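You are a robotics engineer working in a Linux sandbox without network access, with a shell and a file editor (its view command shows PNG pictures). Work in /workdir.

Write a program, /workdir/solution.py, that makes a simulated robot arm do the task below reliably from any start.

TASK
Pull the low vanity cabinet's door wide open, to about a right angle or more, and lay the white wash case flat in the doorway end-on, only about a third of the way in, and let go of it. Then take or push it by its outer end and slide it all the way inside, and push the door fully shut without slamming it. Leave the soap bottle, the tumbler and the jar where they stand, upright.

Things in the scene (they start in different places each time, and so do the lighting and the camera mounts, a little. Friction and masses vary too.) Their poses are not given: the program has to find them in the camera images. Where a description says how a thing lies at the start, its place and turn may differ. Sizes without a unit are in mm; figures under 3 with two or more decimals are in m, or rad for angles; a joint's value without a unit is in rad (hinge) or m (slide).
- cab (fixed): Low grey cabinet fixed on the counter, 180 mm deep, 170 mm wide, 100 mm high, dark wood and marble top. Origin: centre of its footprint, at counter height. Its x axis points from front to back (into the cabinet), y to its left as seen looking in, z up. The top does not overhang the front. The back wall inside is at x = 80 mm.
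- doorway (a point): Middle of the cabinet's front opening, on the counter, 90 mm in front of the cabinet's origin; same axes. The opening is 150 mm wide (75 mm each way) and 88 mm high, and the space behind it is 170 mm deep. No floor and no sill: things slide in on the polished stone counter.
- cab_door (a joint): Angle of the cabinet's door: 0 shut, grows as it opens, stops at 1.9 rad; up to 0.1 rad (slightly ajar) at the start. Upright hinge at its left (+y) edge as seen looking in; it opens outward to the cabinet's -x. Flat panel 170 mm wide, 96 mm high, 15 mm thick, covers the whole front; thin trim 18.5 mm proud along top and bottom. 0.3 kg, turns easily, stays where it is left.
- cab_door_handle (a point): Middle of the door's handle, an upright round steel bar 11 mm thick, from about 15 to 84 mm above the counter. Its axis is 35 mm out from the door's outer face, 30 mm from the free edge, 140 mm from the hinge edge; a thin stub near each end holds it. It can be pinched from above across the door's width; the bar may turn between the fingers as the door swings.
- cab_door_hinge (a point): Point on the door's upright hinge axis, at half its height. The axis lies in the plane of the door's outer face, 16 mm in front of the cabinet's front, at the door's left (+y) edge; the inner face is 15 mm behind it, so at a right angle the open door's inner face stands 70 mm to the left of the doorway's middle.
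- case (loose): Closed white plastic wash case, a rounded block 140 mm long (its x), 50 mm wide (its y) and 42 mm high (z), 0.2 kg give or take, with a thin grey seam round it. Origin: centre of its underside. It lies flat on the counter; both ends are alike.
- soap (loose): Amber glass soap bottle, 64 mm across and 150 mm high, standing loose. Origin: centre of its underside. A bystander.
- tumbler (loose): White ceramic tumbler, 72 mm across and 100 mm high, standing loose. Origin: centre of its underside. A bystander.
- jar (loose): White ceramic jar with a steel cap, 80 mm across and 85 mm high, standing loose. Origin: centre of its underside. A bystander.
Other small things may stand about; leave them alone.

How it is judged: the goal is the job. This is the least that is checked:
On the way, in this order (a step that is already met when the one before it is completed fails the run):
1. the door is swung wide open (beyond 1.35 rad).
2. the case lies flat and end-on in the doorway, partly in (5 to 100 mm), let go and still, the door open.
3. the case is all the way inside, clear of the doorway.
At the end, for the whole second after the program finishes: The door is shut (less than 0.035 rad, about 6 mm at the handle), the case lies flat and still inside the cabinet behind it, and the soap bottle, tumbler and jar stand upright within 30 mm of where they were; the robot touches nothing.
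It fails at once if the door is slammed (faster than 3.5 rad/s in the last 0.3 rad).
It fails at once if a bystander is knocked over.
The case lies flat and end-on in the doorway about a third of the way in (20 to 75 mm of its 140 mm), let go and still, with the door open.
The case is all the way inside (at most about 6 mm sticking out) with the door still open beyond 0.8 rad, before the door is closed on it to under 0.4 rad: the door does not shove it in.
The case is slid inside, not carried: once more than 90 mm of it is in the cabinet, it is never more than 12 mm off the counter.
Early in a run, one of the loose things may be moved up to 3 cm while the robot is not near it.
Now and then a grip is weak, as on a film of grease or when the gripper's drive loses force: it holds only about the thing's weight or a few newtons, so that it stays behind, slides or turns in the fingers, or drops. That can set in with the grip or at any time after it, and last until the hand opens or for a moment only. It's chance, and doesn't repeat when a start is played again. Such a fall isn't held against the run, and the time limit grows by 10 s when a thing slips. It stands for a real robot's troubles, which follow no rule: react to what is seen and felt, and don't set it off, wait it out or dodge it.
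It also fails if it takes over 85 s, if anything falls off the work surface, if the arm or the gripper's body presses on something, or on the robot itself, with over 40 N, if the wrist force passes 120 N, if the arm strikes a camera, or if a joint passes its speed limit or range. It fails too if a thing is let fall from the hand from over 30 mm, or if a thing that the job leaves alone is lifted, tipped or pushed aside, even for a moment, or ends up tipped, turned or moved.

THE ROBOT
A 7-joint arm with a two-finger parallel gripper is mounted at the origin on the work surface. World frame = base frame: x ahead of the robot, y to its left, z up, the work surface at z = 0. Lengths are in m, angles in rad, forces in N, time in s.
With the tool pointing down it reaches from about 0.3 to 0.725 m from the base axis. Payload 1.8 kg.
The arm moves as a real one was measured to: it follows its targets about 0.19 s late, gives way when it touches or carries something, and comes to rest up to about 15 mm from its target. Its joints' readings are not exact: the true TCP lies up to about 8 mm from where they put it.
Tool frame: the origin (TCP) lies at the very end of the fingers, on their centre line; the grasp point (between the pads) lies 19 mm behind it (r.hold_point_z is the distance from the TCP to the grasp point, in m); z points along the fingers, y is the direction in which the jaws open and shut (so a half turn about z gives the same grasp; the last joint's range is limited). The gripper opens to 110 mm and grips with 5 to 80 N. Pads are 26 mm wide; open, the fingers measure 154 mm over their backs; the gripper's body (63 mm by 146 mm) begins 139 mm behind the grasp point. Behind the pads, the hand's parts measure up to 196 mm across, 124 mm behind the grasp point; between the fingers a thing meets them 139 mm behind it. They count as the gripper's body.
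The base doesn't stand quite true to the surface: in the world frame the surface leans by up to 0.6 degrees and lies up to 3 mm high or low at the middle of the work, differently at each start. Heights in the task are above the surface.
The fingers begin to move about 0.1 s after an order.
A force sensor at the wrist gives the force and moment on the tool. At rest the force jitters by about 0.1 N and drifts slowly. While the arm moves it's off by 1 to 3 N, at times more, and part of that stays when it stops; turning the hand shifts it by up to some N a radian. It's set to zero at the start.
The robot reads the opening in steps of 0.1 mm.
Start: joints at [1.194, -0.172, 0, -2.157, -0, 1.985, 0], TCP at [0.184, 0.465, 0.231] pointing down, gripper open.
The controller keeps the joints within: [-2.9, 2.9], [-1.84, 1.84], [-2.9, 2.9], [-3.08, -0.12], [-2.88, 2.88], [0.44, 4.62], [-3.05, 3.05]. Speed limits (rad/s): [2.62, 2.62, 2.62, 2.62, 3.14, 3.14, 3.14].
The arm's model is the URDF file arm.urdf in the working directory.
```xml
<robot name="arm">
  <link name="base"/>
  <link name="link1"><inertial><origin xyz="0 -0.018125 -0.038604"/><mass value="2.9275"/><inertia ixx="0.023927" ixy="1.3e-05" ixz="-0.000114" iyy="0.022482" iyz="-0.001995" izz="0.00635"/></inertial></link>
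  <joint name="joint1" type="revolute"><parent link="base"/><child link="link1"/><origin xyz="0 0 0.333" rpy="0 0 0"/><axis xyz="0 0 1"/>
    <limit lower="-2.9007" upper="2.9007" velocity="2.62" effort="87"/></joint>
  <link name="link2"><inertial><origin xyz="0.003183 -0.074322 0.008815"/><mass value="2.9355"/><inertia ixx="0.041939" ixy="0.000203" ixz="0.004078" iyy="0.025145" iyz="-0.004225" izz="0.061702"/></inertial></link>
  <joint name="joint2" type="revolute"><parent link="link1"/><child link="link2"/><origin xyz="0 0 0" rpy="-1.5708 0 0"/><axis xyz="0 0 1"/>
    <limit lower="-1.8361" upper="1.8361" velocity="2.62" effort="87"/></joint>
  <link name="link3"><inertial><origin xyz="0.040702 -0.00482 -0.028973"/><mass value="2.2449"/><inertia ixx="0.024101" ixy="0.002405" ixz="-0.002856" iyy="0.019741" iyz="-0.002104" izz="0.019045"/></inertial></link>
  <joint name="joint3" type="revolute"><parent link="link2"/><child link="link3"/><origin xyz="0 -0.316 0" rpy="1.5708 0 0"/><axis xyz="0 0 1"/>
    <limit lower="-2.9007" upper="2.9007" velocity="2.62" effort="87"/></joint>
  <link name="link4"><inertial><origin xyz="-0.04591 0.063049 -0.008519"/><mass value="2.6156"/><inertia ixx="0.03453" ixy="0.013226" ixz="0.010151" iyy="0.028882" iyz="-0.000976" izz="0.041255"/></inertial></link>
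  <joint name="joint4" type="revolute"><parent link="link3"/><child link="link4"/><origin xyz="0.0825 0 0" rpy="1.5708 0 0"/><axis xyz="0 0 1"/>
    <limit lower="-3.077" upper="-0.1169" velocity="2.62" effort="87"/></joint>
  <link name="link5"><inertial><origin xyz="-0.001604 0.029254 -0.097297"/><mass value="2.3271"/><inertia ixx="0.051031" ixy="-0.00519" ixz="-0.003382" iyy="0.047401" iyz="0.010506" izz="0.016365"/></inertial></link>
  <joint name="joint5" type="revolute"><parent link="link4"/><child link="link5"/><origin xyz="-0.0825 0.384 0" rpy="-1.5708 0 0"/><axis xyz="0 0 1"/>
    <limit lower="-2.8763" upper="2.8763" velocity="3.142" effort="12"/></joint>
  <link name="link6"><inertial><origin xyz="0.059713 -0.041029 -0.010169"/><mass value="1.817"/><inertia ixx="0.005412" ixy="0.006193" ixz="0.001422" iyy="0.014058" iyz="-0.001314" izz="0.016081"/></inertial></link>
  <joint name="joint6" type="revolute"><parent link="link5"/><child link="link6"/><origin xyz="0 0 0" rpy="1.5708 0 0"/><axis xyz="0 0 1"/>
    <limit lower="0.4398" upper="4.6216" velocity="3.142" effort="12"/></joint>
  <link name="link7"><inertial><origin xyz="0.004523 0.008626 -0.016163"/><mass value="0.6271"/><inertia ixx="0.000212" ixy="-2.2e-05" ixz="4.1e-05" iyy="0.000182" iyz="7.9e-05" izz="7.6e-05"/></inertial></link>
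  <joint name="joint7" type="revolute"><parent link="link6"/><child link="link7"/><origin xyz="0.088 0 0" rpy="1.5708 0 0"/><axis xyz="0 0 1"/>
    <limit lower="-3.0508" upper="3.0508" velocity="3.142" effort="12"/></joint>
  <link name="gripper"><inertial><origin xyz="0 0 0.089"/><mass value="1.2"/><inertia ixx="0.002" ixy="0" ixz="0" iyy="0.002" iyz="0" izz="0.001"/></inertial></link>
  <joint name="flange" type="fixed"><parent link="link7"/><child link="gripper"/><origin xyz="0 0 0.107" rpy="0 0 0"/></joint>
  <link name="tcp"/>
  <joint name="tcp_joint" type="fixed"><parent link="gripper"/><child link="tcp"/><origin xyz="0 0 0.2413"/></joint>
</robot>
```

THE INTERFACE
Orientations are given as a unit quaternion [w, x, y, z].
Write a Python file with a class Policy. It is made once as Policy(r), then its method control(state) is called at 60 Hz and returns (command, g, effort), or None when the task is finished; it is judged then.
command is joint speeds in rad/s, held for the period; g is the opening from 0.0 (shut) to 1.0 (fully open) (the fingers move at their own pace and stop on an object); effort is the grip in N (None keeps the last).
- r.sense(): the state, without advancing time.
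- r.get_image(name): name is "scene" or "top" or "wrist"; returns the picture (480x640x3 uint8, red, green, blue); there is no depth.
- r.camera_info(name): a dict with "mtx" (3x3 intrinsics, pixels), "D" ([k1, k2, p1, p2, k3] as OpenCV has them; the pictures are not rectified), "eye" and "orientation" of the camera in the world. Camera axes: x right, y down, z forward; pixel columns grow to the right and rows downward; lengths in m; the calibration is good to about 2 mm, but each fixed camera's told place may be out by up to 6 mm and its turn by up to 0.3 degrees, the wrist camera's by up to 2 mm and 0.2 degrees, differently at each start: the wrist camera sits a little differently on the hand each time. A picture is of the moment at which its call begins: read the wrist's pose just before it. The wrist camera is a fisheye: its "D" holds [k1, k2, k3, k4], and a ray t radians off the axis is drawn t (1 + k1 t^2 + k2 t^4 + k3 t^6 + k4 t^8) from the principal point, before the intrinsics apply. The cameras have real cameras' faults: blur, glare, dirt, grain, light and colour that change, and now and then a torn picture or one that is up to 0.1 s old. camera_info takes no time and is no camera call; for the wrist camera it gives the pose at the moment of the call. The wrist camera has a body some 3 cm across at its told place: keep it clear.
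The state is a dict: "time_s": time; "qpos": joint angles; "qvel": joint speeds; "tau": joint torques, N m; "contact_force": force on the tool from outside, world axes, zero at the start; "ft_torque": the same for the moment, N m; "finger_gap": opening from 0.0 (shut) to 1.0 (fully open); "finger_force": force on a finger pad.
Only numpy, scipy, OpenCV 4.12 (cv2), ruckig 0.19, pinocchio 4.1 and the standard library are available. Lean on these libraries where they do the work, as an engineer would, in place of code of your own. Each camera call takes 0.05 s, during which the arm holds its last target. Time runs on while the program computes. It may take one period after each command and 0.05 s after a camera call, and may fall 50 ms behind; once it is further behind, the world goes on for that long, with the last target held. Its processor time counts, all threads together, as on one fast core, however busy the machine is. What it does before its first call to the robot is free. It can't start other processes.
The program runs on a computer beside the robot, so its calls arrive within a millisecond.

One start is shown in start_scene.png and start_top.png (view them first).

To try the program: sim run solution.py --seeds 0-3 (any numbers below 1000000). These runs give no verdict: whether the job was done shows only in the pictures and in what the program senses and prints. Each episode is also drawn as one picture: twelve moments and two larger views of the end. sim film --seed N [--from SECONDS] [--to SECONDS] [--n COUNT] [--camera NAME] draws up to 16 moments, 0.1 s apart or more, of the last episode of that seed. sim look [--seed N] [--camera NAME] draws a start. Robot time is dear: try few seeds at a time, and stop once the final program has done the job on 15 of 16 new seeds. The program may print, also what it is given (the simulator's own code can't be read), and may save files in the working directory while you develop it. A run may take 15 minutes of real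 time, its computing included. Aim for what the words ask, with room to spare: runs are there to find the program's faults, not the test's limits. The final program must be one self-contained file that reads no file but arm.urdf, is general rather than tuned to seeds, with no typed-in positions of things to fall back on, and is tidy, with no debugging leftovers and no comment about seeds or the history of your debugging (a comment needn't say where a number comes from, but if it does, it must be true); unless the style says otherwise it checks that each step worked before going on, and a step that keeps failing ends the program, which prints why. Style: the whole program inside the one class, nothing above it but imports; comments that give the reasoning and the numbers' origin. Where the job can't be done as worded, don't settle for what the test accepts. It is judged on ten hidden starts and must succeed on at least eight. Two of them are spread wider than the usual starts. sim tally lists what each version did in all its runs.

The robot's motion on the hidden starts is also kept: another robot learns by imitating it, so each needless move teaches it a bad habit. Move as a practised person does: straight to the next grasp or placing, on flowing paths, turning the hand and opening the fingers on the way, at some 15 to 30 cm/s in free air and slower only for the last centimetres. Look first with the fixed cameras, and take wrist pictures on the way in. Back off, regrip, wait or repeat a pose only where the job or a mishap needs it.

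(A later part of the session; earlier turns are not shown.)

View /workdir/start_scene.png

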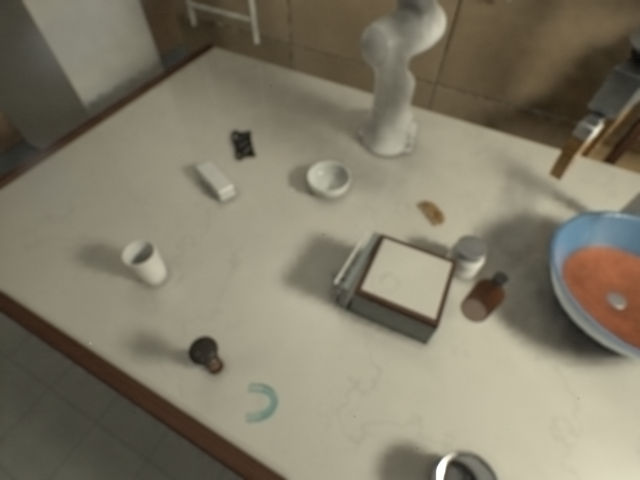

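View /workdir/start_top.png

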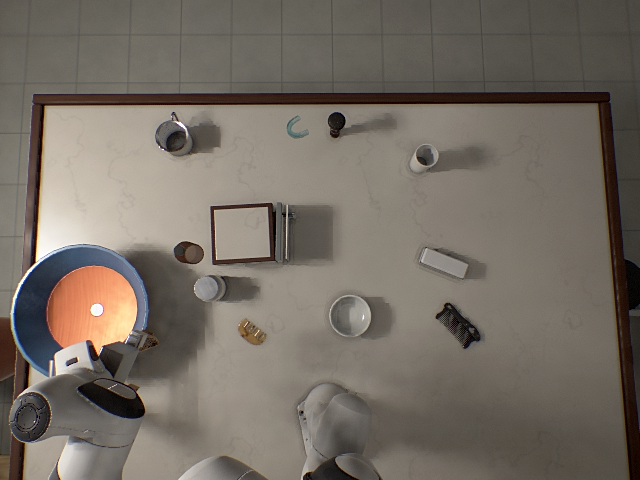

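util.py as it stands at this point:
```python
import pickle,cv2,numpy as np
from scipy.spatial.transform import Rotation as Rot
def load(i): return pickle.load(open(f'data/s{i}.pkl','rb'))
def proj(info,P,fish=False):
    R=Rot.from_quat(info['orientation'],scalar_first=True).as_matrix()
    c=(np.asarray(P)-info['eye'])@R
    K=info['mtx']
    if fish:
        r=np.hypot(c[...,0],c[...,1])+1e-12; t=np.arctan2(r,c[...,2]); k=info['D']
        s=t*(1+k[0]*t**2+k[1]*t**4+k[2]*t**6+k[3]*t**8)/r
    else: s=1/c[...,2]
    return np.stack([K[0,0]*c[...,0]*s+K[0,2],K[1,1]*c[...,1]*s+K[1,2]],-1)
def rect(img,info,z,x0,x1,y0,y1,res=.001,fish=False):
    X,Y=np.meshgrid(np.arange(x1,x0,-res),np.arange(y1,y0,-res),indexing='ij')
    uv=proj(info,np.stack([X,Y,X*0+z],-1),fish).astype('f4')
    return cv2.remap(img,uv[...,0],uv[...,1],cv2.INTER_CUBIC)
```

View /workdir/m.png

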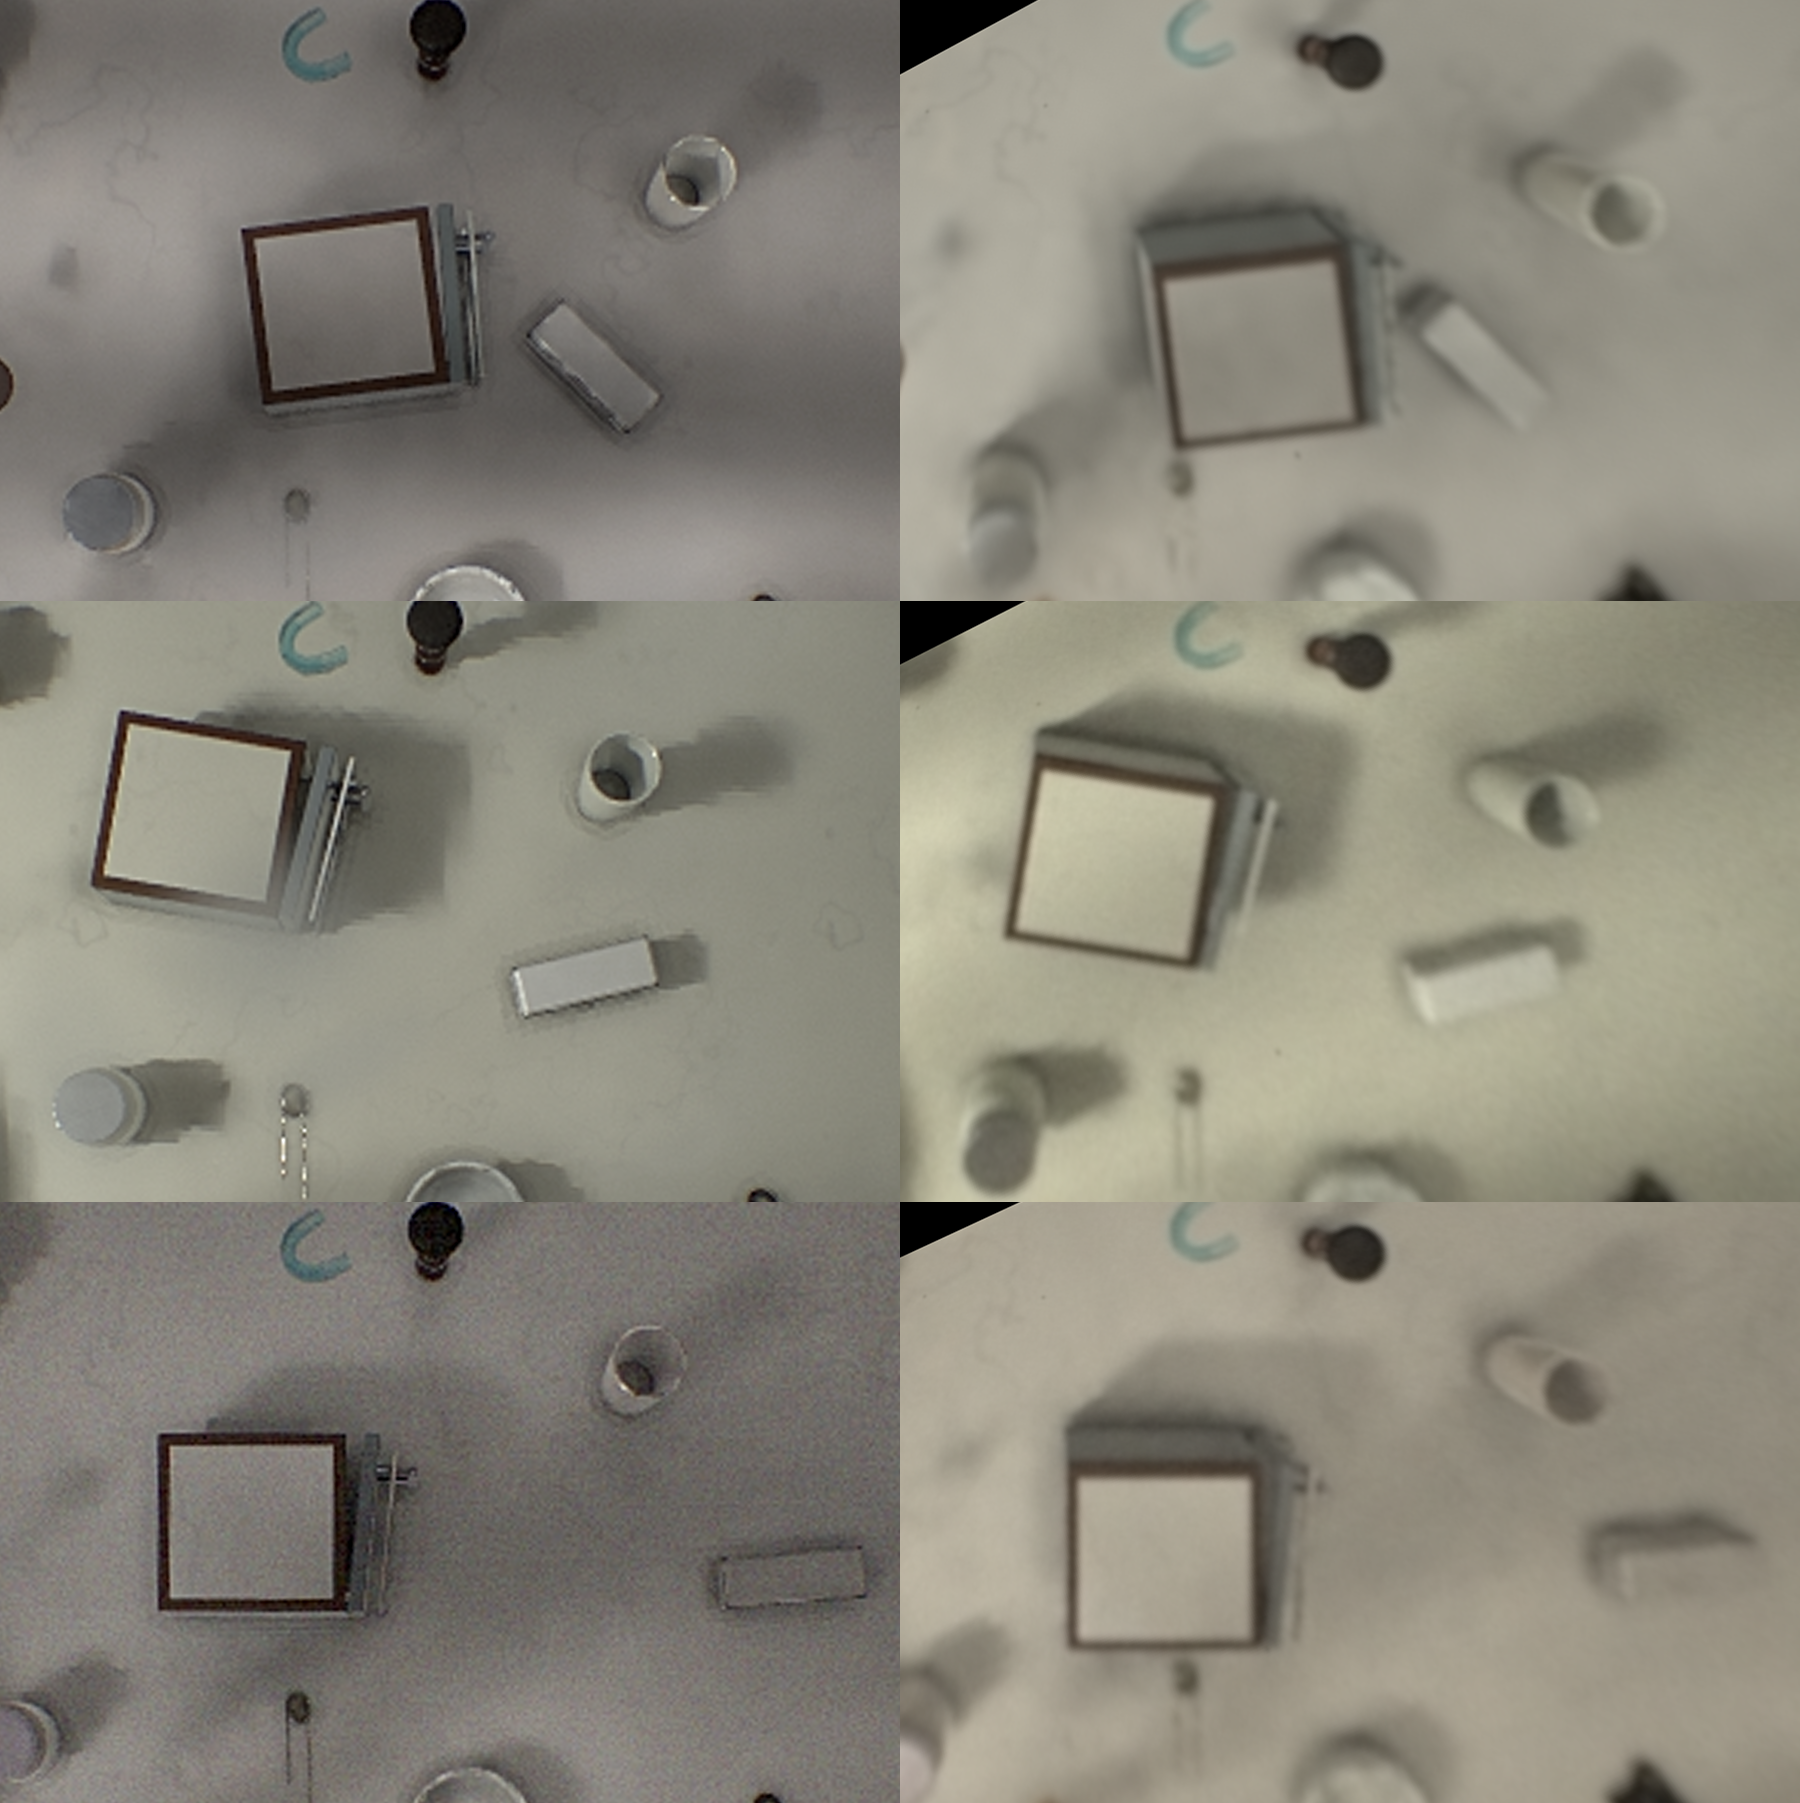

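```bash
cd /workdir; cat > explore.py <<'E'
import numpy as np, cv2, pickle, pinocchio as pin
from scipy.spatial.transform import Rotation as Rot, Slerp
class Policy:
    def __init__(s, r):
        s.r=r; s.m=pin.buildModelFromUrdf('arm.urdf'); s.d=s.m.createData(); s.f=s.m.getFrameId('tcp')
        s.gen=s.run(); s.log=[]; s.shots=[]; s.g=1.
    def fk(s,q):
        pin.framesForwardKinematics(s.m,s.d,q); T=s.d.oMf[s.f]; return T.translation.copy(),T.rotation.copy()
    def ik(s,q,p,R):
        for _ in range(4):
            p0,R0=s.fk(q); e=np.r_[p-p0,pin.log3(R@R0.T)]
            J=pin.computeFrameJacobian(s.m,s.d,q,s.f,pin.LOCAL_WORLD_ALIGNED)
            Ji=J.T@np.linalg.inv(J@J.T+1e-5*np.eye(6))
            q=q+Ji@e+(np.eye(7)-Ji@J)@np.array([0,0,-.02*q[2],0,0,0,0])
        return q
    def control(s,st):
        s.st=st
        try: v=next(s.gen)
        except StopIteration:
            pickle.dump((s.log,s.shots),open('data/ex.pkl','wb')); return None
        s.log.append((st['time_s'],s.qt.copy(),st['qpos'],st['qvel'],st['tau'],st['contact_force'],st['finger_gap']))
        s.qt=s.qt+v/60
        return v,s.g,20
    def move(s,p,yaw,T,tilt=0,wait=.8):
        R=(Rot.from_euler('z',yaw)*Rot.from_euler('y',-tilt)*Rot.from_euler('x',np.pi))
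        p0,R0=s.fk(s.qt); sl=Slerp([0,1],Rot.concatenate([Rot.from_matrix(R0),R])); n=int(T*60)
        for i in range(1,n+1):
            u=i/n; u=u**3*(10-15*u+6*u*u)
            yield (s.ik(s.qt,p0+(np.array(p)-p0)*u,sl(min(u,1)).as_matrix())-s.qt)*60
        for i in range(int(wait*60)): yield np.zeros(7)
        d={'st':s.r.sense()}
        for n in('wrist','top','scene'): d[n+'_info']=s.r.camera_info(n); d[n]=s.r.get_image(n)
        s.shots.append(d)
    def run(s):
        s.qt=s.st['qpos'].copy()
        print(s.fk(s.qt))
        yield from s.move([.66,-.0,.22],np.pi/2-.17,3.)
        s.g=.4
        yield from s.move([.69,.02,.125],np.pi/2-.17,1.2,.25)
        s.g=0
        yield from s.move([.62,-.03,.115],np.pi/2-.17,1.2,.6)
        s.g=.7
        yield from s.move([.52,-.185,.14],np.pi/2+.25,1.5,.35)
        yield from s.move([.52,-.185,.07],np.pi/2+.25,1.,.35)
        s.g=0
        yield from s.move([.55,-.1,.15],0,1.5,0)
        s.g=1
        yield from s.move([.55,-.1,.155],0,1.,0)
E
sim run explore.py --seeds 0-0; python3 - <<'E'
from util import *
import pinocchio as pin
from explore import Policy
P=Policy(None)
log,sh=pickle.load(open('data/ex.pkl','rb'))
np.set_printoptions(precision=4,suppress=True,linewidth=170)
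for d in sh:
    p,R=P.fk(d['st']['qpos']); i=d['wrist_info']; Rc=Rot.from_quat(i['orientation'],scalar_first=True).as_matrix()
    print(R.T@(i['eye']-p),Rot.from_matrix(R.T@Rc).as_rotvec())
for l in log[::12]:
    print('%.2f'%l[0],(l[1]-l[2]),(P.fk(l[1])[0]-P.fk(l[2])[0])*1000,l[5].round(1),round(l[6],2))
im=[d['wrist'][...,::-1] for d in sh]
cv2.imwrite('m.png',np.vstack([np.hstack(im[:3]),np.hstack(im[3:6])]))
E
```

View /workdir/m.png

```text
seed 0: ran (18.35 s)
  peaks (forces smoothed over 0.04 s; joint_speed as a share of its limit): {'wrist_N': 1.33, 'joint_speed': 0.66}
  printed:
    (array([0.18428185, 0.46546507, 0.23193393]), array([[ 3.68127130e-01,  9.29775211e-01,  6.88306362e-04],
           [ 9.29773420e-01, -3.68127772e-01,  1.82513372e-03],
           [ 1.95034878e-03, -3.19122790e-05, -9.99998098e-01]]))
seed 0 drawn, picture: /workdir/pics/film_25_0.png
1 run
[ 0.0655  0.0187 -0.2217] [-0.1585 -0.1575  1.5657]
[ 0.0655  0.0187 -0.2217] [-0.1585 -0.1574  1.5657]
[ 0.0655  0.0187 -0.2217] [-0.1585 -0.1575  1.5657]
[ 0.0655  0.0187 -0.2217] [-0.1585 -0.1575  1.5657]
[ 0.0655  0.0187 -0.2217] [-0.1585 -0.1575  1.5657]
[ 0.0655  0.0187 -0.2217] [-0.1585 -0.1574  1.5657]
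[ 0.0655  0.0187 -0.2217] [-0.1585 -0.1574  1.5657]
0.00 [0. 0. 0. 0. 0. 0. 0.] [0. 0. 0.] [0. 0. 0.] 1.0
0.20 [-0.0016 -0.0021 -0.0016 -0.0023 -0.0003  0.0002 -0.0036] [ 1.2671 -1.2459 -0.0314] [-0.1 -0.  -0.1] 1.0
0.40 [-0.0115 -0.0144 -0.0086 -0.0159 -0.0021  0.0015 -0.0261] [ 7.7575 -8.395  -0.2262] [-0.6  0.1  0.2] 1.0
0.60 [-0.0294 -0.0407 -0.0183 -0.044  -0.0068  0.0038 -0.0622] [ 17.113  -22.3893  -0.4101] [-1.1  0.5  0.1] 1.0
0.80 [-0.0518 -0.0666 -0.0261 -0.0673 -0.0157  0.0062 -0.096 ] [ 26.5267 -36.771    0.9012] [-1.   1.  -0.6] 1.0
1.00 [-0.0771 -0.0698 -0.0309 -0.069  -0.0239  0.0082 -0.1294] [ 34.891  -47.5379   0.8308] [-0.4  0.9 -0.7] 1.0
1.20 [-0.1026 -0.0468 -0.0311 -0.0477 -0.0247  0.0106 -0.1606] [ 41.3234 -53.9867  -0.3576] [ 0.3  1.4 -0.5] 1.0
1.40 [-0.1236 -0.0026 -0.0239 -0.007  -0.0178  0.0141 -0.1831] [ 46.8661 -56.1264  -1.4015] [-0.1  2.  -0.2] 1.0
1.60 [-0.137   0.0678 -0.0073  0.0621 -0.0036  0.0126 -0.1909] [ 55.942  -52.2687  -1.9844] [-0.4  0.9  0.3] 1.0
1.80 [-0.1427  0.1287  0.015   0.127   0.0193 -0.001  -0.1823] [ 60.0409 -46.3592  -4.1341] [-1.4  0.4 -0.2] 1.0
2.00 [-0.1439  0.1531  0.0409  0.1646  0.0389 -0.0212 -0.1574] [ 55.8635 -37.5821  -5.6675] [-0.3 -0.4  0.4] 1.0
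2.20 [-0.1291  0.1472  0.0562  0.179   0.0334 -0.051  -0.1175] [ 44.9219 -28.8798  -4.5926] [-1.5 -0.8  0.2] 1.0
2.40 [-0.1006  0.1225  0.0545  0.1684  0.0223 -0.072  -0.0797] [ 31.1972 -19.5889  -1.6957] [-0.2 -0.5 -0.8] 1.0
2.60 [-0.0698  0.0874  0.0463  0.1309  0.0145 -0.0654 -0.0493] [19.6291 -9.4754  0.5229] [-0.7 -1.  -0.3] 1.0
2.80 [-0.0438  0.0496  0.0371  0.0813  0.0084 -0.0509 -0.027 ] [ 8.4271 -1.3776  1.6765] [ 0.  -0.3 -0.8] 1.0
3.00 [-0.0272  0.0209  0.0288  0.041   0.0032 -0.0381 -0.0143] [0.2638 2.2463 2.2993] [-0.8 -0.7 -0. ] 1.0
3.20 [-0.0142  0.0115  0.0144  0.0265  0.0032 -0.0327 -0.0135] [-2.416   1.2135  2.1148] [-0.9 -0.1 -0.1] 1.0
3.40 [-0.0129  0.011   0.0116  0.0243  0.0032 -0.031  -0.0135] [-2.6307  0.2503  1.5224] [-1.   0.1  0.1] 1.0
3.60 [-0.0127  0.011   0.0114  0.0241  0.0032 -0.0308 -0.0135] [-2.6521  0.2033  1.4244] [-1.1  0.1 -0.1] 1.0
3.80 [-0.0126  0.011   0.0114  0.0241  0.0032 -0.0307 -0.0135] [-2.6401  0.3142  1.4303] [-1.   0.1 -0.1] 1.0
4.15 [-0.0228  0.014   0.0198  0.0196  0.0088 -0.0217 -0.0173] [-1.5691  0.781  -1.9025] [-1.1  0.2 -0. ] 0.76
4.35 [-0.0355  0.0267  0.0204 -0.0005  0.0485  0.0212 -0.0431] [  4.1457   4.272  -15.696 ] [-1.  -0.   0.2] 0.41
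4.55 [-0.0456  0.0395  0.0223 -0.0254  0.0821  0.0743 -0.0697] [ 11.27     6.4428 -29.6746] [-0.5  1.1  0.5] 0.4
4.75 [-0.0425  0.041   0.0227 -0.0254  0.0881  0.0716 -0.0775] [  9.864    7.6751 -29.2865] [-1.2 -0.7  1.2] 0.4
4.95 [-0.026   0.0232  0.0164 -0.0152  0.0647  0.0458 -0.0581] [  7.5149   7.5156 -15.0314] [-0.4 -0.   0.2] 0.4
5.15 [-0.0084 -0.0025  0.0076 -0.0137  0.0319  0.0246 -0.029 ] [ 4.396   5.8369 -0.536 ] [-1.6 -0.5 -0.4] 0.4
5.35 [-0.0068 -0.008   0.0073 -0.0137  0.0184  0.0204 -0.0192] [3.3978 3.5117 2.0655] [-0.7  0.2  1.4] 0.4
5.55 [-0.0068 -0.008   0.0066 -0.0137  0.0164  0.0197 -0.0186] [3.0881 2.6191 1.881 ] [-0.9  0.   1.1] 0.4
5.75 [-0.0068 -0.008   0.0066 -0.0137  0.0162  0.0197 -0.0185] [3.0684 2.563  1.86  ] [-0.9 -0.   1. ] 0.4
5.95 [-0.0068 -0.008   0.0066 -0.0137  0.0162  0.0197 -0.0185] [3.0665 2.557  1.866 ] [-0.8  0.   1.1] 0.4
6.30 [-0.012  -0.0149  0.0032 -0.0273  0.032   0.0231 -0.0356] [0.5148 0.4781 1.4295] [-1.1 -0.2  1. ] 0.17
6.50 [-0.0493 -0.0449  0.0079 -0.0857  0.0811  0.0346 -0.0976] [-12.0561  -9.2832  -0.7009] [-1.   0.9  1.5] 0.0
6.70 [-0.0817 -0.0698  0.012  -0.1288  0.1225  0.0251 -0.1527] [-24.7323 -15.2592   0.8226] [0.9 0.8 2.2] 0.0
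6.90 [-0.0766 -0.0619  0.0083 -0.1138  0.1174 -0.0083 -0.1489] [-27.889   -9.0452   3.3014] [-1.2 -0.2  3.2] 0.0
7.10 [-0.0412 -0.0432  0.0017 -0.0706  0.0753 -0.0306 -0.0933] [-21.448    2.9565   6.8502] [-1.1 -0.8  2.5] 0.0
7.30 [-0.0041 -0.0339 -0.0024 -0.0395  0.0333 -0.0165 -0.0346] [-10.1871   9.2436   8.8698] [-1.6 -1.3  1.8] 0.0
7.50 [ 0.0013 -0.0298 -0.0031 -0.0304  0.0192 -0.0125 -0.0193] [-7.9412  7.673   8.1834] [-1.  -0.3  2.4] 0.0
7.70 [ 0.0013 -0.0272 -0.0042 -0.0297  0.0175 -0.0116 -0.0191] [-8.2862  6.5039  6.5691] [-0.9 -0.2  2.4] 0.0
7.90 [ 0.0013 -0.0266 -0.0042 -0.0294  0.0174 -0.0115 -0.0191] [-8.2828  6.4585  6.3173] [-0.9 -0.1  2.4] 0.0
8.10 [ 0.0013 -0.0266 -0.0042 -0.0291  0.0174 -0.0115 -0.0191] [-8.1421  6.4004  6.4472] [-0.7 -0.1  2.4] 0.0
8.45 [ 0.0013 -0.0281 -0.0085 -0.0274  0.0102 -0.0174 -0.0245] [-10.0485   3.415    6.9388] [-0.9 -0.2  2.5] 0.24
8.65 [-0.0094 -0.0343 -0.0174 -0.0187 -0.0319 -0.0412 -0.0432] [-19.4284 -12.5535   8.5376] [-0.8 -0.6  1.9] 0.69
8.85 [-0.0276 -0.0386 -0.0173 -0.0039 -0.0843 -0.0634 -0.0654] [-28.9743 -31.2621  10.8963] [-1.5  0.7  1.3] 0.7
9.05 [-0.0342 -0.0366 -0.0118  0.0066 -0.1042 -0.0651 -0.0837] [-31.145  -38.2608  12.4006] [-2.2 -0.9  2.5] 0.7
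9.25 [-0.0315 -0.0337 -0.0037  0.002  -0.0986 -0.0491 -0.0848] [-29.1786 -34.2507  10.6912] [-1.8 -0.6  2.2] 0.7
9.45 [-0.0245 -0.0276  0.0035 -0.0036 -0.074  -0.033  -0.0641] [-22.6721 -23.0681   8.259 ] [-2.2 -0.6  2.7] 0.7
9.65 [-0.0192 -0.019   0.0123 -0.005  -0.0433 -0.0229 -0.0313] [-14.1767  -9.3639   5.7912] [-2.1 -1.4  2. ] 0.7
9.85 [-0.0157 -0.0144  0.0156 -0.0052 -0.025  -0.0196 -0.0114] [-9.5517 -1.613   4.6268] [-2.6 -0.6  1.9] 0.7
10.05 [-0.0145 -0.0144  0.0121 -0.0052 -0.021  -0.0196 -0.0094] [-9.3141 -1.9327  4.8161] [-2.6 -0.2  1.5] 0.7
10.25 [-0.0145 -0.0144  0.011  -0.0052 -0.0203 -0.0196 -0.0094] [-9.4264 -2.4209  4.8372] [-2.7 -0.3  1.7] 0.7
10.45 [-0.0144 -0.0144  0.011  -0.0052 -0.0202 -0.0196 -0.0094] [-9.401  -2.3714  4.8466] [-2.5 -0.3  1.5] 0.7
10.80 [-0.0178 -0.0138  0.0147 -0.0059 -0.021  -0.0181 -0.009 ] [-9.3867 -2.358   4.2534] [-2.5 -0.3  1.6] 0.7
11.00 [-0.0192 -0.0027  0.0172 -0.0186 -0.0192  0.0053 -0.0138] [-9.3007 -2.3437 -6.5485] [-2.3 -0.3  1.5] 0.7
11.20 [-0.0165  0.0214  0.017  -0.0351 -0.0147  0.0548 -0.0227] [ -5.6294  -4.2451 -25.8405] [-3.2  0.2  2. ] 0.7
11.40 [-0.0143  0.0298  0.0159 -0.0315 -0.0095  0.0677 -0.0242] [ -2.039   -4.6956 -28.6787] [-2.5 -0.9  1.5] 0.7
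11.60 [-0.0141  0.0101  0.0137 -0.0193 -0.0069  0.0419 -0.0182] [ -0.1203  -4.4107 -12.928 ] [-3.  -0.5  1. ] 0.7
11.80 [-0.0141 -0.0089  0.0125 -0.0155 -0.0068  0.0248 -0.0131] [ 0.845  -4.4692 -1.008 ] [-2.5 -0.4  1. ] 0.7
12.00 [-0.0141 -0.0098  0.0124 -0.0155 -0.0068  0.0234 -0.0126] [ 0.6544 -4.2911 -0.489 ] [-2.4 -0.5  1.6] 0.7
12.20 [-0.0141 -0.0098  0.0124 -0.0155 -0.0068  0.0232 -0.0126] [ 0.5893 -4.2434 -0.4799] [-2.5 -0.4  1.5] 0.7
12.40 [-0.0141 -0.0098  0.0124 -0.0155 -0.0068  0.0232 -0.0126] [ 0.5864 -4.2378 -0.4852] [-2.6 -0.3  1.6] 0.7
12.75 [-0.0134 -0.0112  0.012  -0.0171 -0.0062  0.0245 -0.0077] [ 0.6605 -4.0141 -0.2792] [-2.5 -0.4  1.7] 0.7
12.95 [ 0.002  -0.0412  0.0049 -0.0511  0.0034  0.0492  0.0917] [1.5997 1.2346 4.1905] [-2.7 -0.6  1.8] 0.12
13.15 [ 0.0432 -0.1096 -0.0096 -0.1234  0.0129  0.0941  0.2777] [ 1.1189 16.1089 15.6059] [-1.7 -1.4  0.8] 0.0
13.35 [ 0.0806 -0.1531 -0.0144 -0.1576 -0.0247  0.1129  0.4683] [-2.3626 25.681  24.6412] [ 0.  -1.3  1. ] 0.0
13.55 [ 0.0814 -0.1281 -0.0015 -0.1142 -0.1068  0.0711  0.6651] [-7.4127 20.25   23.3839] [0.  0.4 1. ] 0.0
13.75 [ 0.0568 -0.0613  0.006  -0.0381 -0.1152  0.0103  0.7498] [-4.4824 10.1251 15.7655] [0.6 0.6 1.2] 0.0
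13.95 [ 0.0305 -0.017  -0.0028  0.0018 -0.0724 -0.0292  0.5881] [-6.8297  0.1981  7.1215] [ 1.5 -0.7  1.6] 0.0
14.15 [ 0.0099 -0.008  -0.0079  0.008  -0.034  -0.0348  0.2292] [-7.8643 -5.5492  4.8334] [ 3.1 -1.   0. ] 0.0
14.35 [ 0.0062 -0.008  -0.0077  0.0067 -0.0214 -0.0318  0.0568] [-7.2464 -4.7224  4.5935] [ 3.5 -3.2 -0. ] 0.0
14.55 [ 0.0062 -0.0079 -0.0075  0.0067 -0.021  -0.0317  0.0279] [-7.1615 -4.5254  4.5996] [ 3.4 -3.3  0.1] 0.0
14.75 [ 0.0062 -0.008  -0.0074  0.0067 -0.021  -0.0317  0.0229] [-7.1447 -4.4648  4.6036] [ 3.3 -3.4  0. ] 0.0
14.95 [ 0.0062 -0.008  -0.0074  0.0067 -0.021  -0.0317  0.0221] [-7.1385 -4.4428  4.6057] [ 3.4 -3.4 -0.1] 0.0
15.30 [ 0.0086 -0.0083 -0.0097  0.0071 -0.0207 -0.0323  0.0218] [-7.1302 -4.3884  4.8895] [ 3.4 -3.4 -0. ] 0.24
15.50 [ 0.0101 -0.0097 -0.0106  0.0081 -0.0206 -0.0345  0.0217] [-7.0573 -4.0728  5.9928] [ 3.4 -3.5 -0. ] 0.93
15.70 [ 0.011  -0.0117 -0.0111  0.0078 -0.0205 -0.0357  0.0216] [-7.2376 -3.799   6.8757] [ 3.5 -3.3  0. ] 1.0
15.90 [ 0.0115 -0.0132 -0.0114  0.0056 -0.0205 -0.0345  0.0216] [-7.6744 -3.6129  6.7616] [ 3.5 -3.2 -0.1] 1.0
16.10 [ 0.0119 -0.0135 -0.0116  0.0031 -0.0205 -0.0323  0.0216] [-8.0524 -3.4659  6.0231] [ 3.6 -3.2  0.1] 1.0
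16.30 [ 0.0119 -0.0135 -0.0115  0.0025 -0.0205 -0.0317  0.0216] [-8.1373 -3.4042  5.7948] [ 3.4 -3.3 -0. ] 1.0
16.50 [ 0.0119 -0.0135 -0.0115  0.0025 -0.0205 -0.0316  0.0215] [-8.1133 -3.4105  5.7956] [ 3.3 -3.2 -0. ] 1.0
16.70 [ 0.0119 -0.0135 -0.0115  0.0025 -0.0205 -0.0316  0.0216] [-8.1051 -3.4112  5.8065] [ 3.4 -3.2 -0. ] 1.0
```

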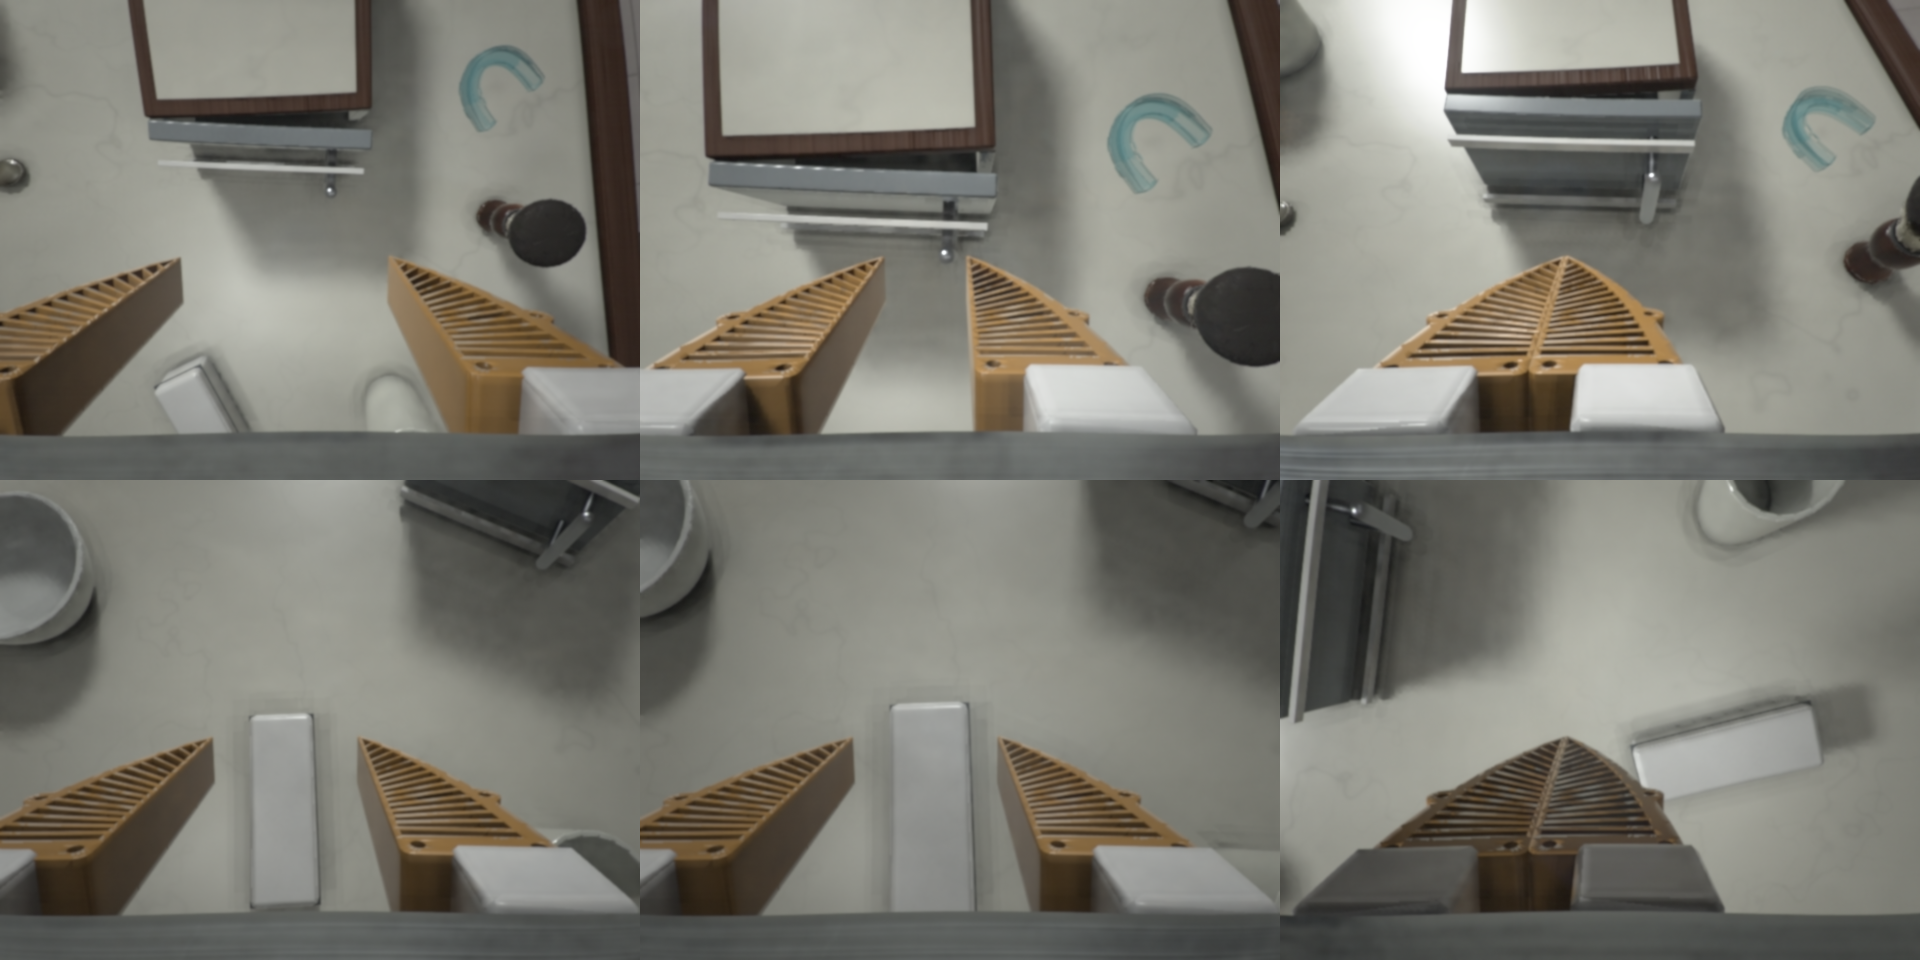

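```bash
cd /workdir; cat > ident.py <<'E'
from util import *
import pinocchio as pin
from explore import Policy
from scipy.optimize import least_squares
P=Policy(None)
log,sh=pickle.load(open('data/ex.pkl','rb'))
np.set_printoptions(precision=3,suppress=True,linewidth=170)
t=np.array([l[0] for l in log]);qt,q,qd,tau=[np.array([l[k] for l in log]) for k in (1,2,3,4)]
g=np.array([pin.computeGeneralizedGravity(P.m,P.d,x).copy() for x in q])
print((tau-g)[::40])
# e = A qd + friction, general per joint
for j in range(7):
    e=(qt-q)[:,j]; v=qd[:,j]; a=np.gradient(cv2.GaussianBlur(v[:,None],(1,9),2)[:,0])*60; m=abs(v)>.02
    A=np.c_[v,np.sign(v),a,v*0+1][m]; c=np.linalg.lstsq(A,e[m],rcond=None)[0]; print(j,c,np.std(A@c-e[m]))
# hybrid model
Js=np.array([pin.computeFrameJacobian(P.m,P.d,x,P.m.getFrameId('gripper'),pin.LOCAL_WORLD_ALIGNED) for x in q])
Ms=np.array([pin.crba(P.m,P.d,x).copy() for x in q]); 
qdd=np.gradient(cv2.GaussianBlur(qd,(1,9),sigmaX=0,sigmaY=1.5),axis=0)*60
I=np.array([pin.rnea(P.m,P.d,a,b,c).copy() for a,b,c in zip(q,qd,qdd)])-g
for dl in range(0,5):
    e=np.roll(qt,dl,0)-q
    def res(x):
        Kx=np.r_[[x[0]]*3,[x[1]]*3];Dx=np.r_[[x[2]]*3,[x[3]]*3]
        u=np.einsum('nij,ni->nj',Js,Kx*np.einsum('nij,nj->ni',Js,e)-Dx*np.einsum('nij,nj->ni',Js,qd))+x[4:11]*e-x[11:18]*qd-x[18:25]*np.sign(qd)-x[25:32]*qdd+x[32:39]
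        return ((u-I)*(abs(qd)>.02))[10:].ravel()
    x0=np.r_[750,15,37,2,40,30,50,25,35,25,10,4,6,5,5,3,2,1,[.5]*7,[.1]*7,[0]*7]
    f=lambda y: res(np.r_[750,15,y[:2],x0[4:11],y[2:]])
    r=least_squares(f,np.r_[x0[2:4],x0[11:]]); print(dl,np.sqrt(np.mean(r.fun**2)),r.x)
E
python3 ident.py
```

```text
[[-0.091  0.092 -0.042 -0.283  0.001 -0.117  0.029]
 [-1.533 -1.887 -1.39  -1.504 -0.618 -0.334 -0.401]
 [-1.277 -0.961 -1.165 -1.218 -0.93  -0.011 -0.351]
 [-0.397  1.094  0.927  0.403  0.803  0.143 -0.357]
 [ 0.189 -0.32   1.034  0.322  0.741 -0.994 -0.374]
 [-0.93   0.593  0.329  0.511  0.048 -0.998 -0.285]
 [-1.037  0.929  0.232  0.268  0.229 -0.987 -0.396]
 [-0.776  0.62   0.473 -1.219  0.828  0.527 -0.406]
 [-0.61  -0.373  0.222 -0.193  0.805  0.634 -0.414]
 [-0.959 -0.493 -0.291 -0.52   0.843  0.572 -0.418]
 [-0.092 -1.206  0.357 -1.36   0.73  -1.072 -0.286]
 [ 0.128 -1.313  0.069 -1.231  0.808 -0.882 -0.293]
 [ 0.067 -1.468 -0.162 -1.194  0.646 -0.938 -0.378]
 [-1.452 -1.788 -1.23   0.567 -1.161 -0.84  -0.352]
 [-0.551 -0.936  0.754 -0.2   -0.969 -0.887 -0.379]
 [-1.165 -1.182 -0.027 -0.002 -0.986 -0.875 -0.355]
 [-1.137  2.96   0.121 -2.349 -0.913  0.736 -0.384]
 [-1.228 -0.433  0.086 -0.559 -0.388  0.723 -0.351]
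 [-1.257 -0.398 -0.045 -0.406 -0.358  0.627 -0.229]
 [ 2.186 -3.063  0.876 -0.929 -1.026  0.601  0.347]
 [-1.204 -0.387 -1.308 -0.023 -0.93  -1.053  0.285]
 [-0.323 -0.731 -0.9    0.258 -0.848 -1.022  0.363]
 [ 0.022 -0.95  -0.976  0.358 -0.926 -1.03   0.298]
 [ 0.02  -1.22  -0.979  0.239 -0.867 -1.083  0.243]]
0 [ 0.18   0.009  0.015 -0.001] 0.006524902974311118
1 [ 0.248  0.009  0.028 -0.012] 0.011141027678324023
2 [0.179 0.004 0.023 0.008] 0.007139177213487231
3 [ 0.265  0.013  0.021 -0.008] 0.012040285787577893
4 [ 0.182  0.018  0.012 -0.   ] 0.0032852059459460136
5 [ 0.183  0.023  0.013 -0.002] 0.00952364928360574
6 [0.254 0.012 0.013 0.022] 0.049735957176268254
0 0.6244938970311406 [106.135   4.548   8.065   8.103  18.084   7.804   2.97    0.54    2.752   2.136   2.316   0.973   1.574   1.314   1.001  -0.056   4.15    2.605   0.917   0.913   0.262
   0.111   0.288   0.074   0.895   1.829  -0.073   0.189  -0.033  -0.059]
1 0.5721378419337634 [96.452  4.277  7.381  8.122 15.374  7.342  2.611  0.384  2.651  1.965  2.214  0.924  1.541  1.257  0.975 -0.095  3.485  2.211  0.585  0.686  0.186  0.082  0.226  0.109
  0.9    1.636 -0.012  0.167 -0.016 -0.042]
2 0.5309833460459403 [86.51   4.01   6.691  8.11  12.83   6.867  2.222  0.201  2.536  1.813  2.116  0.879  1.509  1.206  0.95  -0.125  2.875  1.831  0.288  0.472  0.117  0.056  0.167  0.14
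  0.904  1.461  0.043  0.146 -0.001 -0.029]
3 0.5008477007603014 [76.324  3.745  5.995  8.067 10.462  6.38   1.806 -0.008  2.408  1.679  2.022  0.837  1.48   1.159  0.927 -0.148  2.321  1.466  0.026  0.272  0.053  0.032  0.11   0.166
  0.906  1.301  0.092  0.127  0.014 -0.02 ]
4 0.48098151006119744 [65.908  3.484  5.292  7.993  8.278  5.884  1.363 -0.241  2.266  1.561  1.932  0.798  1.452  1.118  0.906 -0.162  1.825  1.119 -0.197  0.085 -0.003  0.012  0.057  0.187
  0.908  1.156  0.135  0.109  0.029 -0.014]
```

```bash
cd /workdir; python3 - <<'E'
from util import *
for i in range(24):
    d=load(i); print(i,[[int(x.mean()) for x in d[n]] for n in('top','scene','wrist')])
log,sh=pickle.load(open('data/ex.pkl','rb'))
o=[rect(d['wrist'],d['wrist_info'],.1,.53,.83,-.0,.3,.0005,True) for d in sh[:3]]
d=load(0)
o+= [rect(d['top'][0],d['top_info'],.1,.53,.83,0,.3,.0005),rect(sh[4]['top'],d['top_info'],.04,.3,.9,-.4,.2,.001),rect(sh[1]['top'],d['top_info'],.04,.3,.9,-.4,.2,.001)]
o=[x[:600,:600] for x in o]
cv2.imwrite('m.png',np.vstack([np.hstack(o[:3]),np.hstack(o[3:])])[...,::-1])
E
```

View /workdir/m.png

```text
0 [[117, 117, 117], [123, 126, 124], [121, 121, 121]]
1 [[98, 98], [109, 109], [14, 14]]
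2 [[84, 84], [115, 116], [115, 115]]
3 [[106, 106], [117, 114], [53, 53]]
4 [[86, 87], [110, 110], [126, 126]]
5 [[117, 117], [108, 108], [13, 13]]
6 [[86, 86], [120, 121], [134, 133]]
7 [[108, 107], [76, 77], [61, 60]]
8 [[67, 67], [143, 143], [93, 93]]
9 [[161, 161], [120, 120], [111, 111]]
10 [[120, 120], [108, 109], [128, 128]]
11 [[170, 168], [94, 94], [130, 129]]
12 [[125, 125], [123, 125], [15, 15]]
13 [[79, 79], [118, 119], [109, 109]]
14 [[100, 103], [116, 115], [84, 84]]
15 [[105, 105], [83, 83], [136, 136]]
16 [[112, 112], [104, 104], [108, 108]]
17 [[113, 113], [131, 132], [29, 29]]
18 [[137, 137], [90, 91], [26, 26]]
19 [[84, 84], [121, 119], [22, 23]]
20 [[104, 102], [72, 70], [16, 16]]
21 [[90, 90], [80, 80], [15, 15]]
22 [[98, 96], [120, 120], [13, 13]]
23 [[86, 86], [88, 88], [183, 183]]
```

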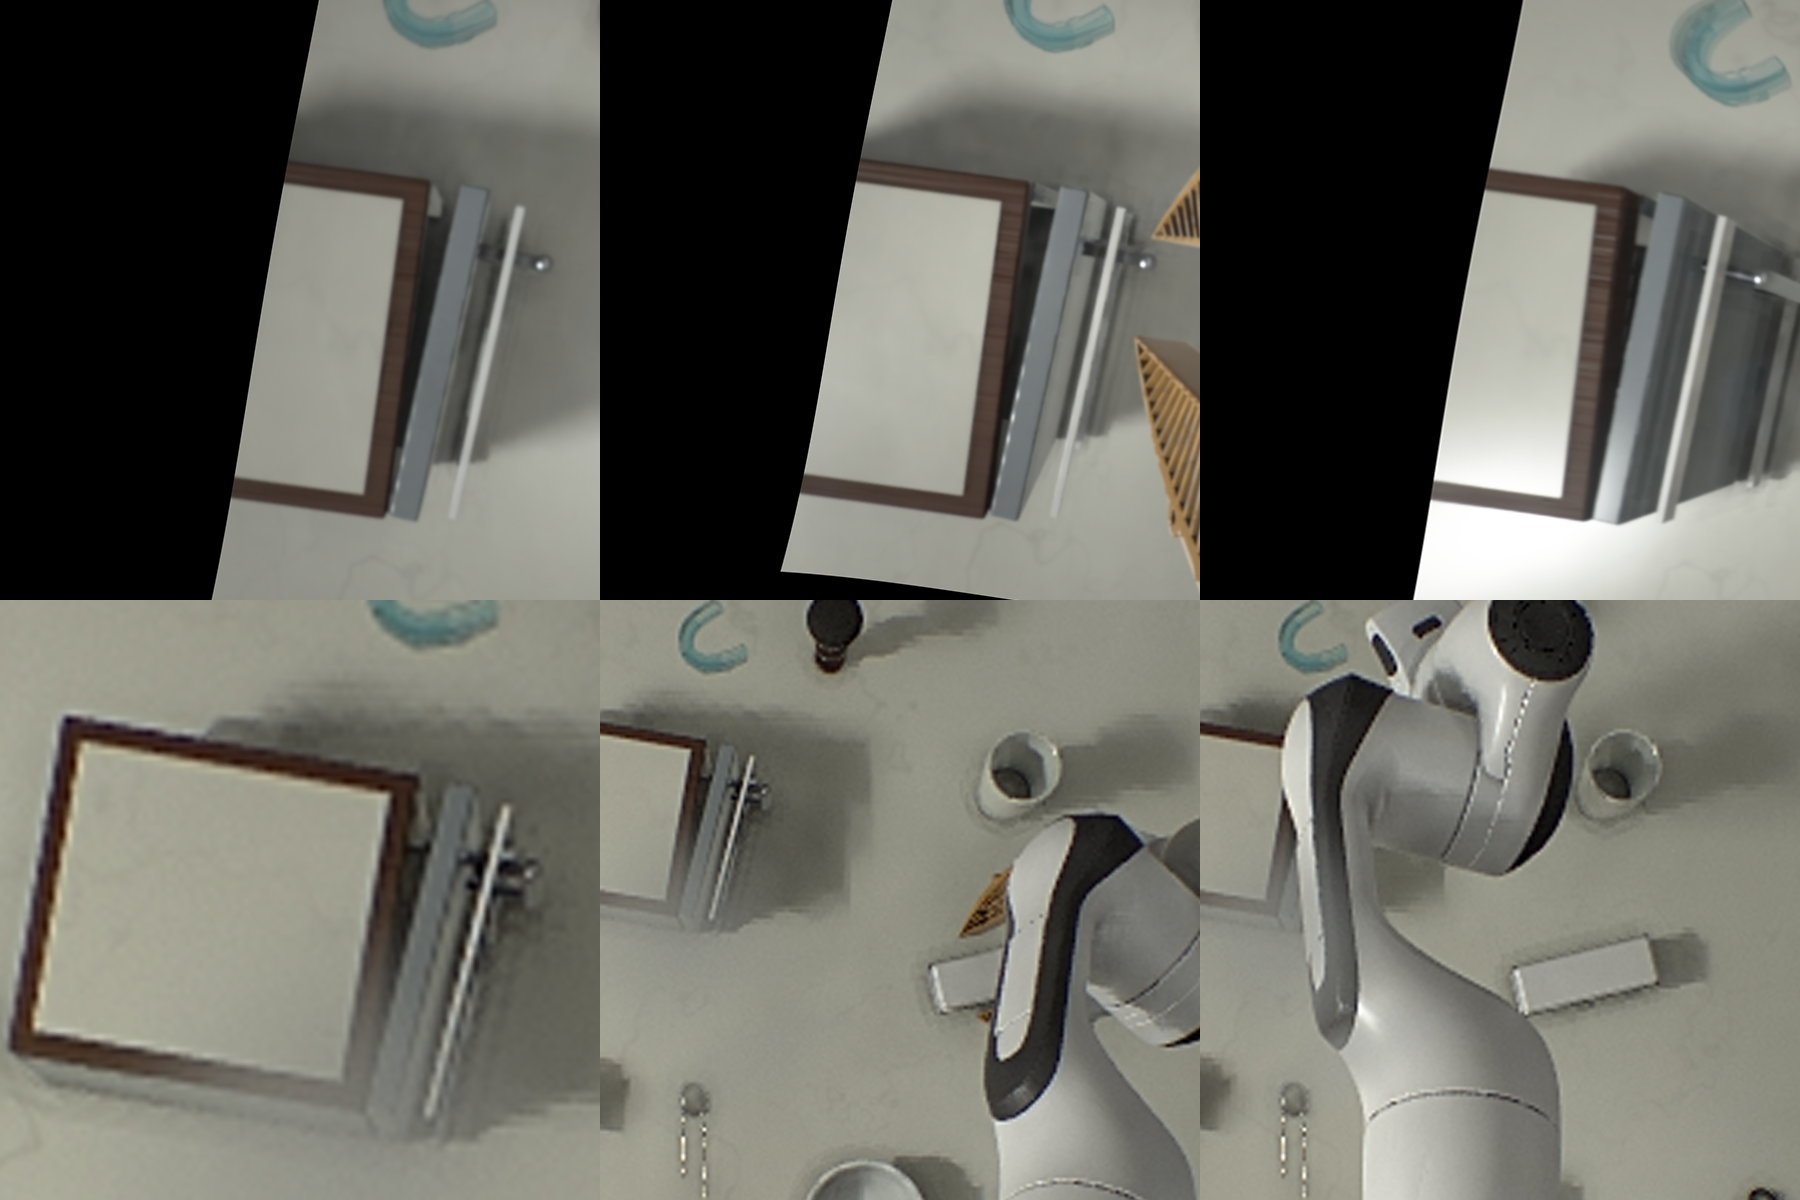

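```bash
cd /workdir; cat > geo.py <<'E'
from util import *
log,sh=pickle.load(open('data/ex.pkl','rb'))
np.set_printoptions(precision=1,suppress=True,linewidth=200)
def prof(img,info,fish,o,yaw,z,axis,rng,al):
    c,s=np.cos(yaw),np.sin(yaw); A,B=np.meshgrid(rng,al,indexing='ij')
    X,Y=(A,B) if axis==0 else (B,A)
    uv=proj(info,np.stack([o[0]+c*X-s*Y,o[1]+s*X+c*Y,X*0+z],-1),fish).astype('f4')
    return cv2.remap(np.log(cv2.cvtColor(img,cv2.COLOR_RGB2GRAY).astype('f4')+8),uv[...,0],uv[...,1],1).mean(1)
from scipy.signal import find_peaks
def pk(p,rng):
    g=np.gradient(cv2.GaussianBlur(p[:,None],(1,0),sigmaX=.1,sigmaY=2)[:,0]); i,_=find_peaks(abs(g),height=.015); return [(round(rng[k]*1000,1).item(),int(g[k]*100)) for k in i]
o=(.68,.192);yaw=np.radians(82.2)
rng=np.arange(-.17,.12,.00025)
for d in sh[:3]:
    print(pk(prof(d['wrist'],d['wrist_info'],1,o,yaw,.1,0,rng,np.linspace(-.01,.01,20)),rng))
    print(pk(prof(d['wrist'],d['wrist_info'],1,o,yaw,.1,1,rng,np.linspace(-.07,-.04,20)),rng))
d=load(0)
print(pk(prof(d['top'][0],d['top_info'],0,o,yaw,.1,0,rng,np.linspace(-.01,.01,20)),rng))
print(pk(prof(d['top'][0],d['top_info'],0,o,yaw,.1,1,rng,np.linspace(.0,.05,20)),rng))
for d in sh[:3]: print(d['wrist_info']['eye'])
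E
python3 geo.py
```

```text
[(-141.2, 4), (-134.5, -6), (-131.2, 2), (-124.0, 3), (-106.7, -10), (-99.7, 2), (-96.7, 4), (-86.2, 10), (-23.0, -86)]
[(-74.2, -4), (-63.0, 9), (86.5, -9), (96.5, 8)]
[(-163.0, 1), (-148.8, -2), (-145.8, 3), (-141.5, 4), (-137.0, -8), (-132.2, 5), (-122.7, -2), (-120.5, 2), (-107.2, -10), (-96.5, 6), (-85.5, 11), (-9.0, -88)]
[(-73.5, -5), (-71.5, 2), (-64.7, -1), (-61.7, 10), (87.0, -10), (96.5, 9)]
[(-149.0, 4), (-143.8, 3), (-139.0, -9), (-121.5, 3), (-107.7, -10), (-95.7, 5), (-84.0, 8), (-23.0, -81)]
[(-70.0, -9), (-59.7, 9), (88.5, -10), (97.5, 10)]
[(-137.0, -2), (-133.0, 7), (-127.7, -9), (-121.7, 4), (-115.0, -1), (-98.0, -6), (-88.0, 2), (-77.0, 6), (80.5, -8), (90.5, 7)]
[(-79.2, -7), (-68.5, 7), (78.8, -5), (91.8, 3)]
[0.7 0.1 0.4]
[0.7 0.  0.4]
[ 0.6 -0.1  0.3]
```

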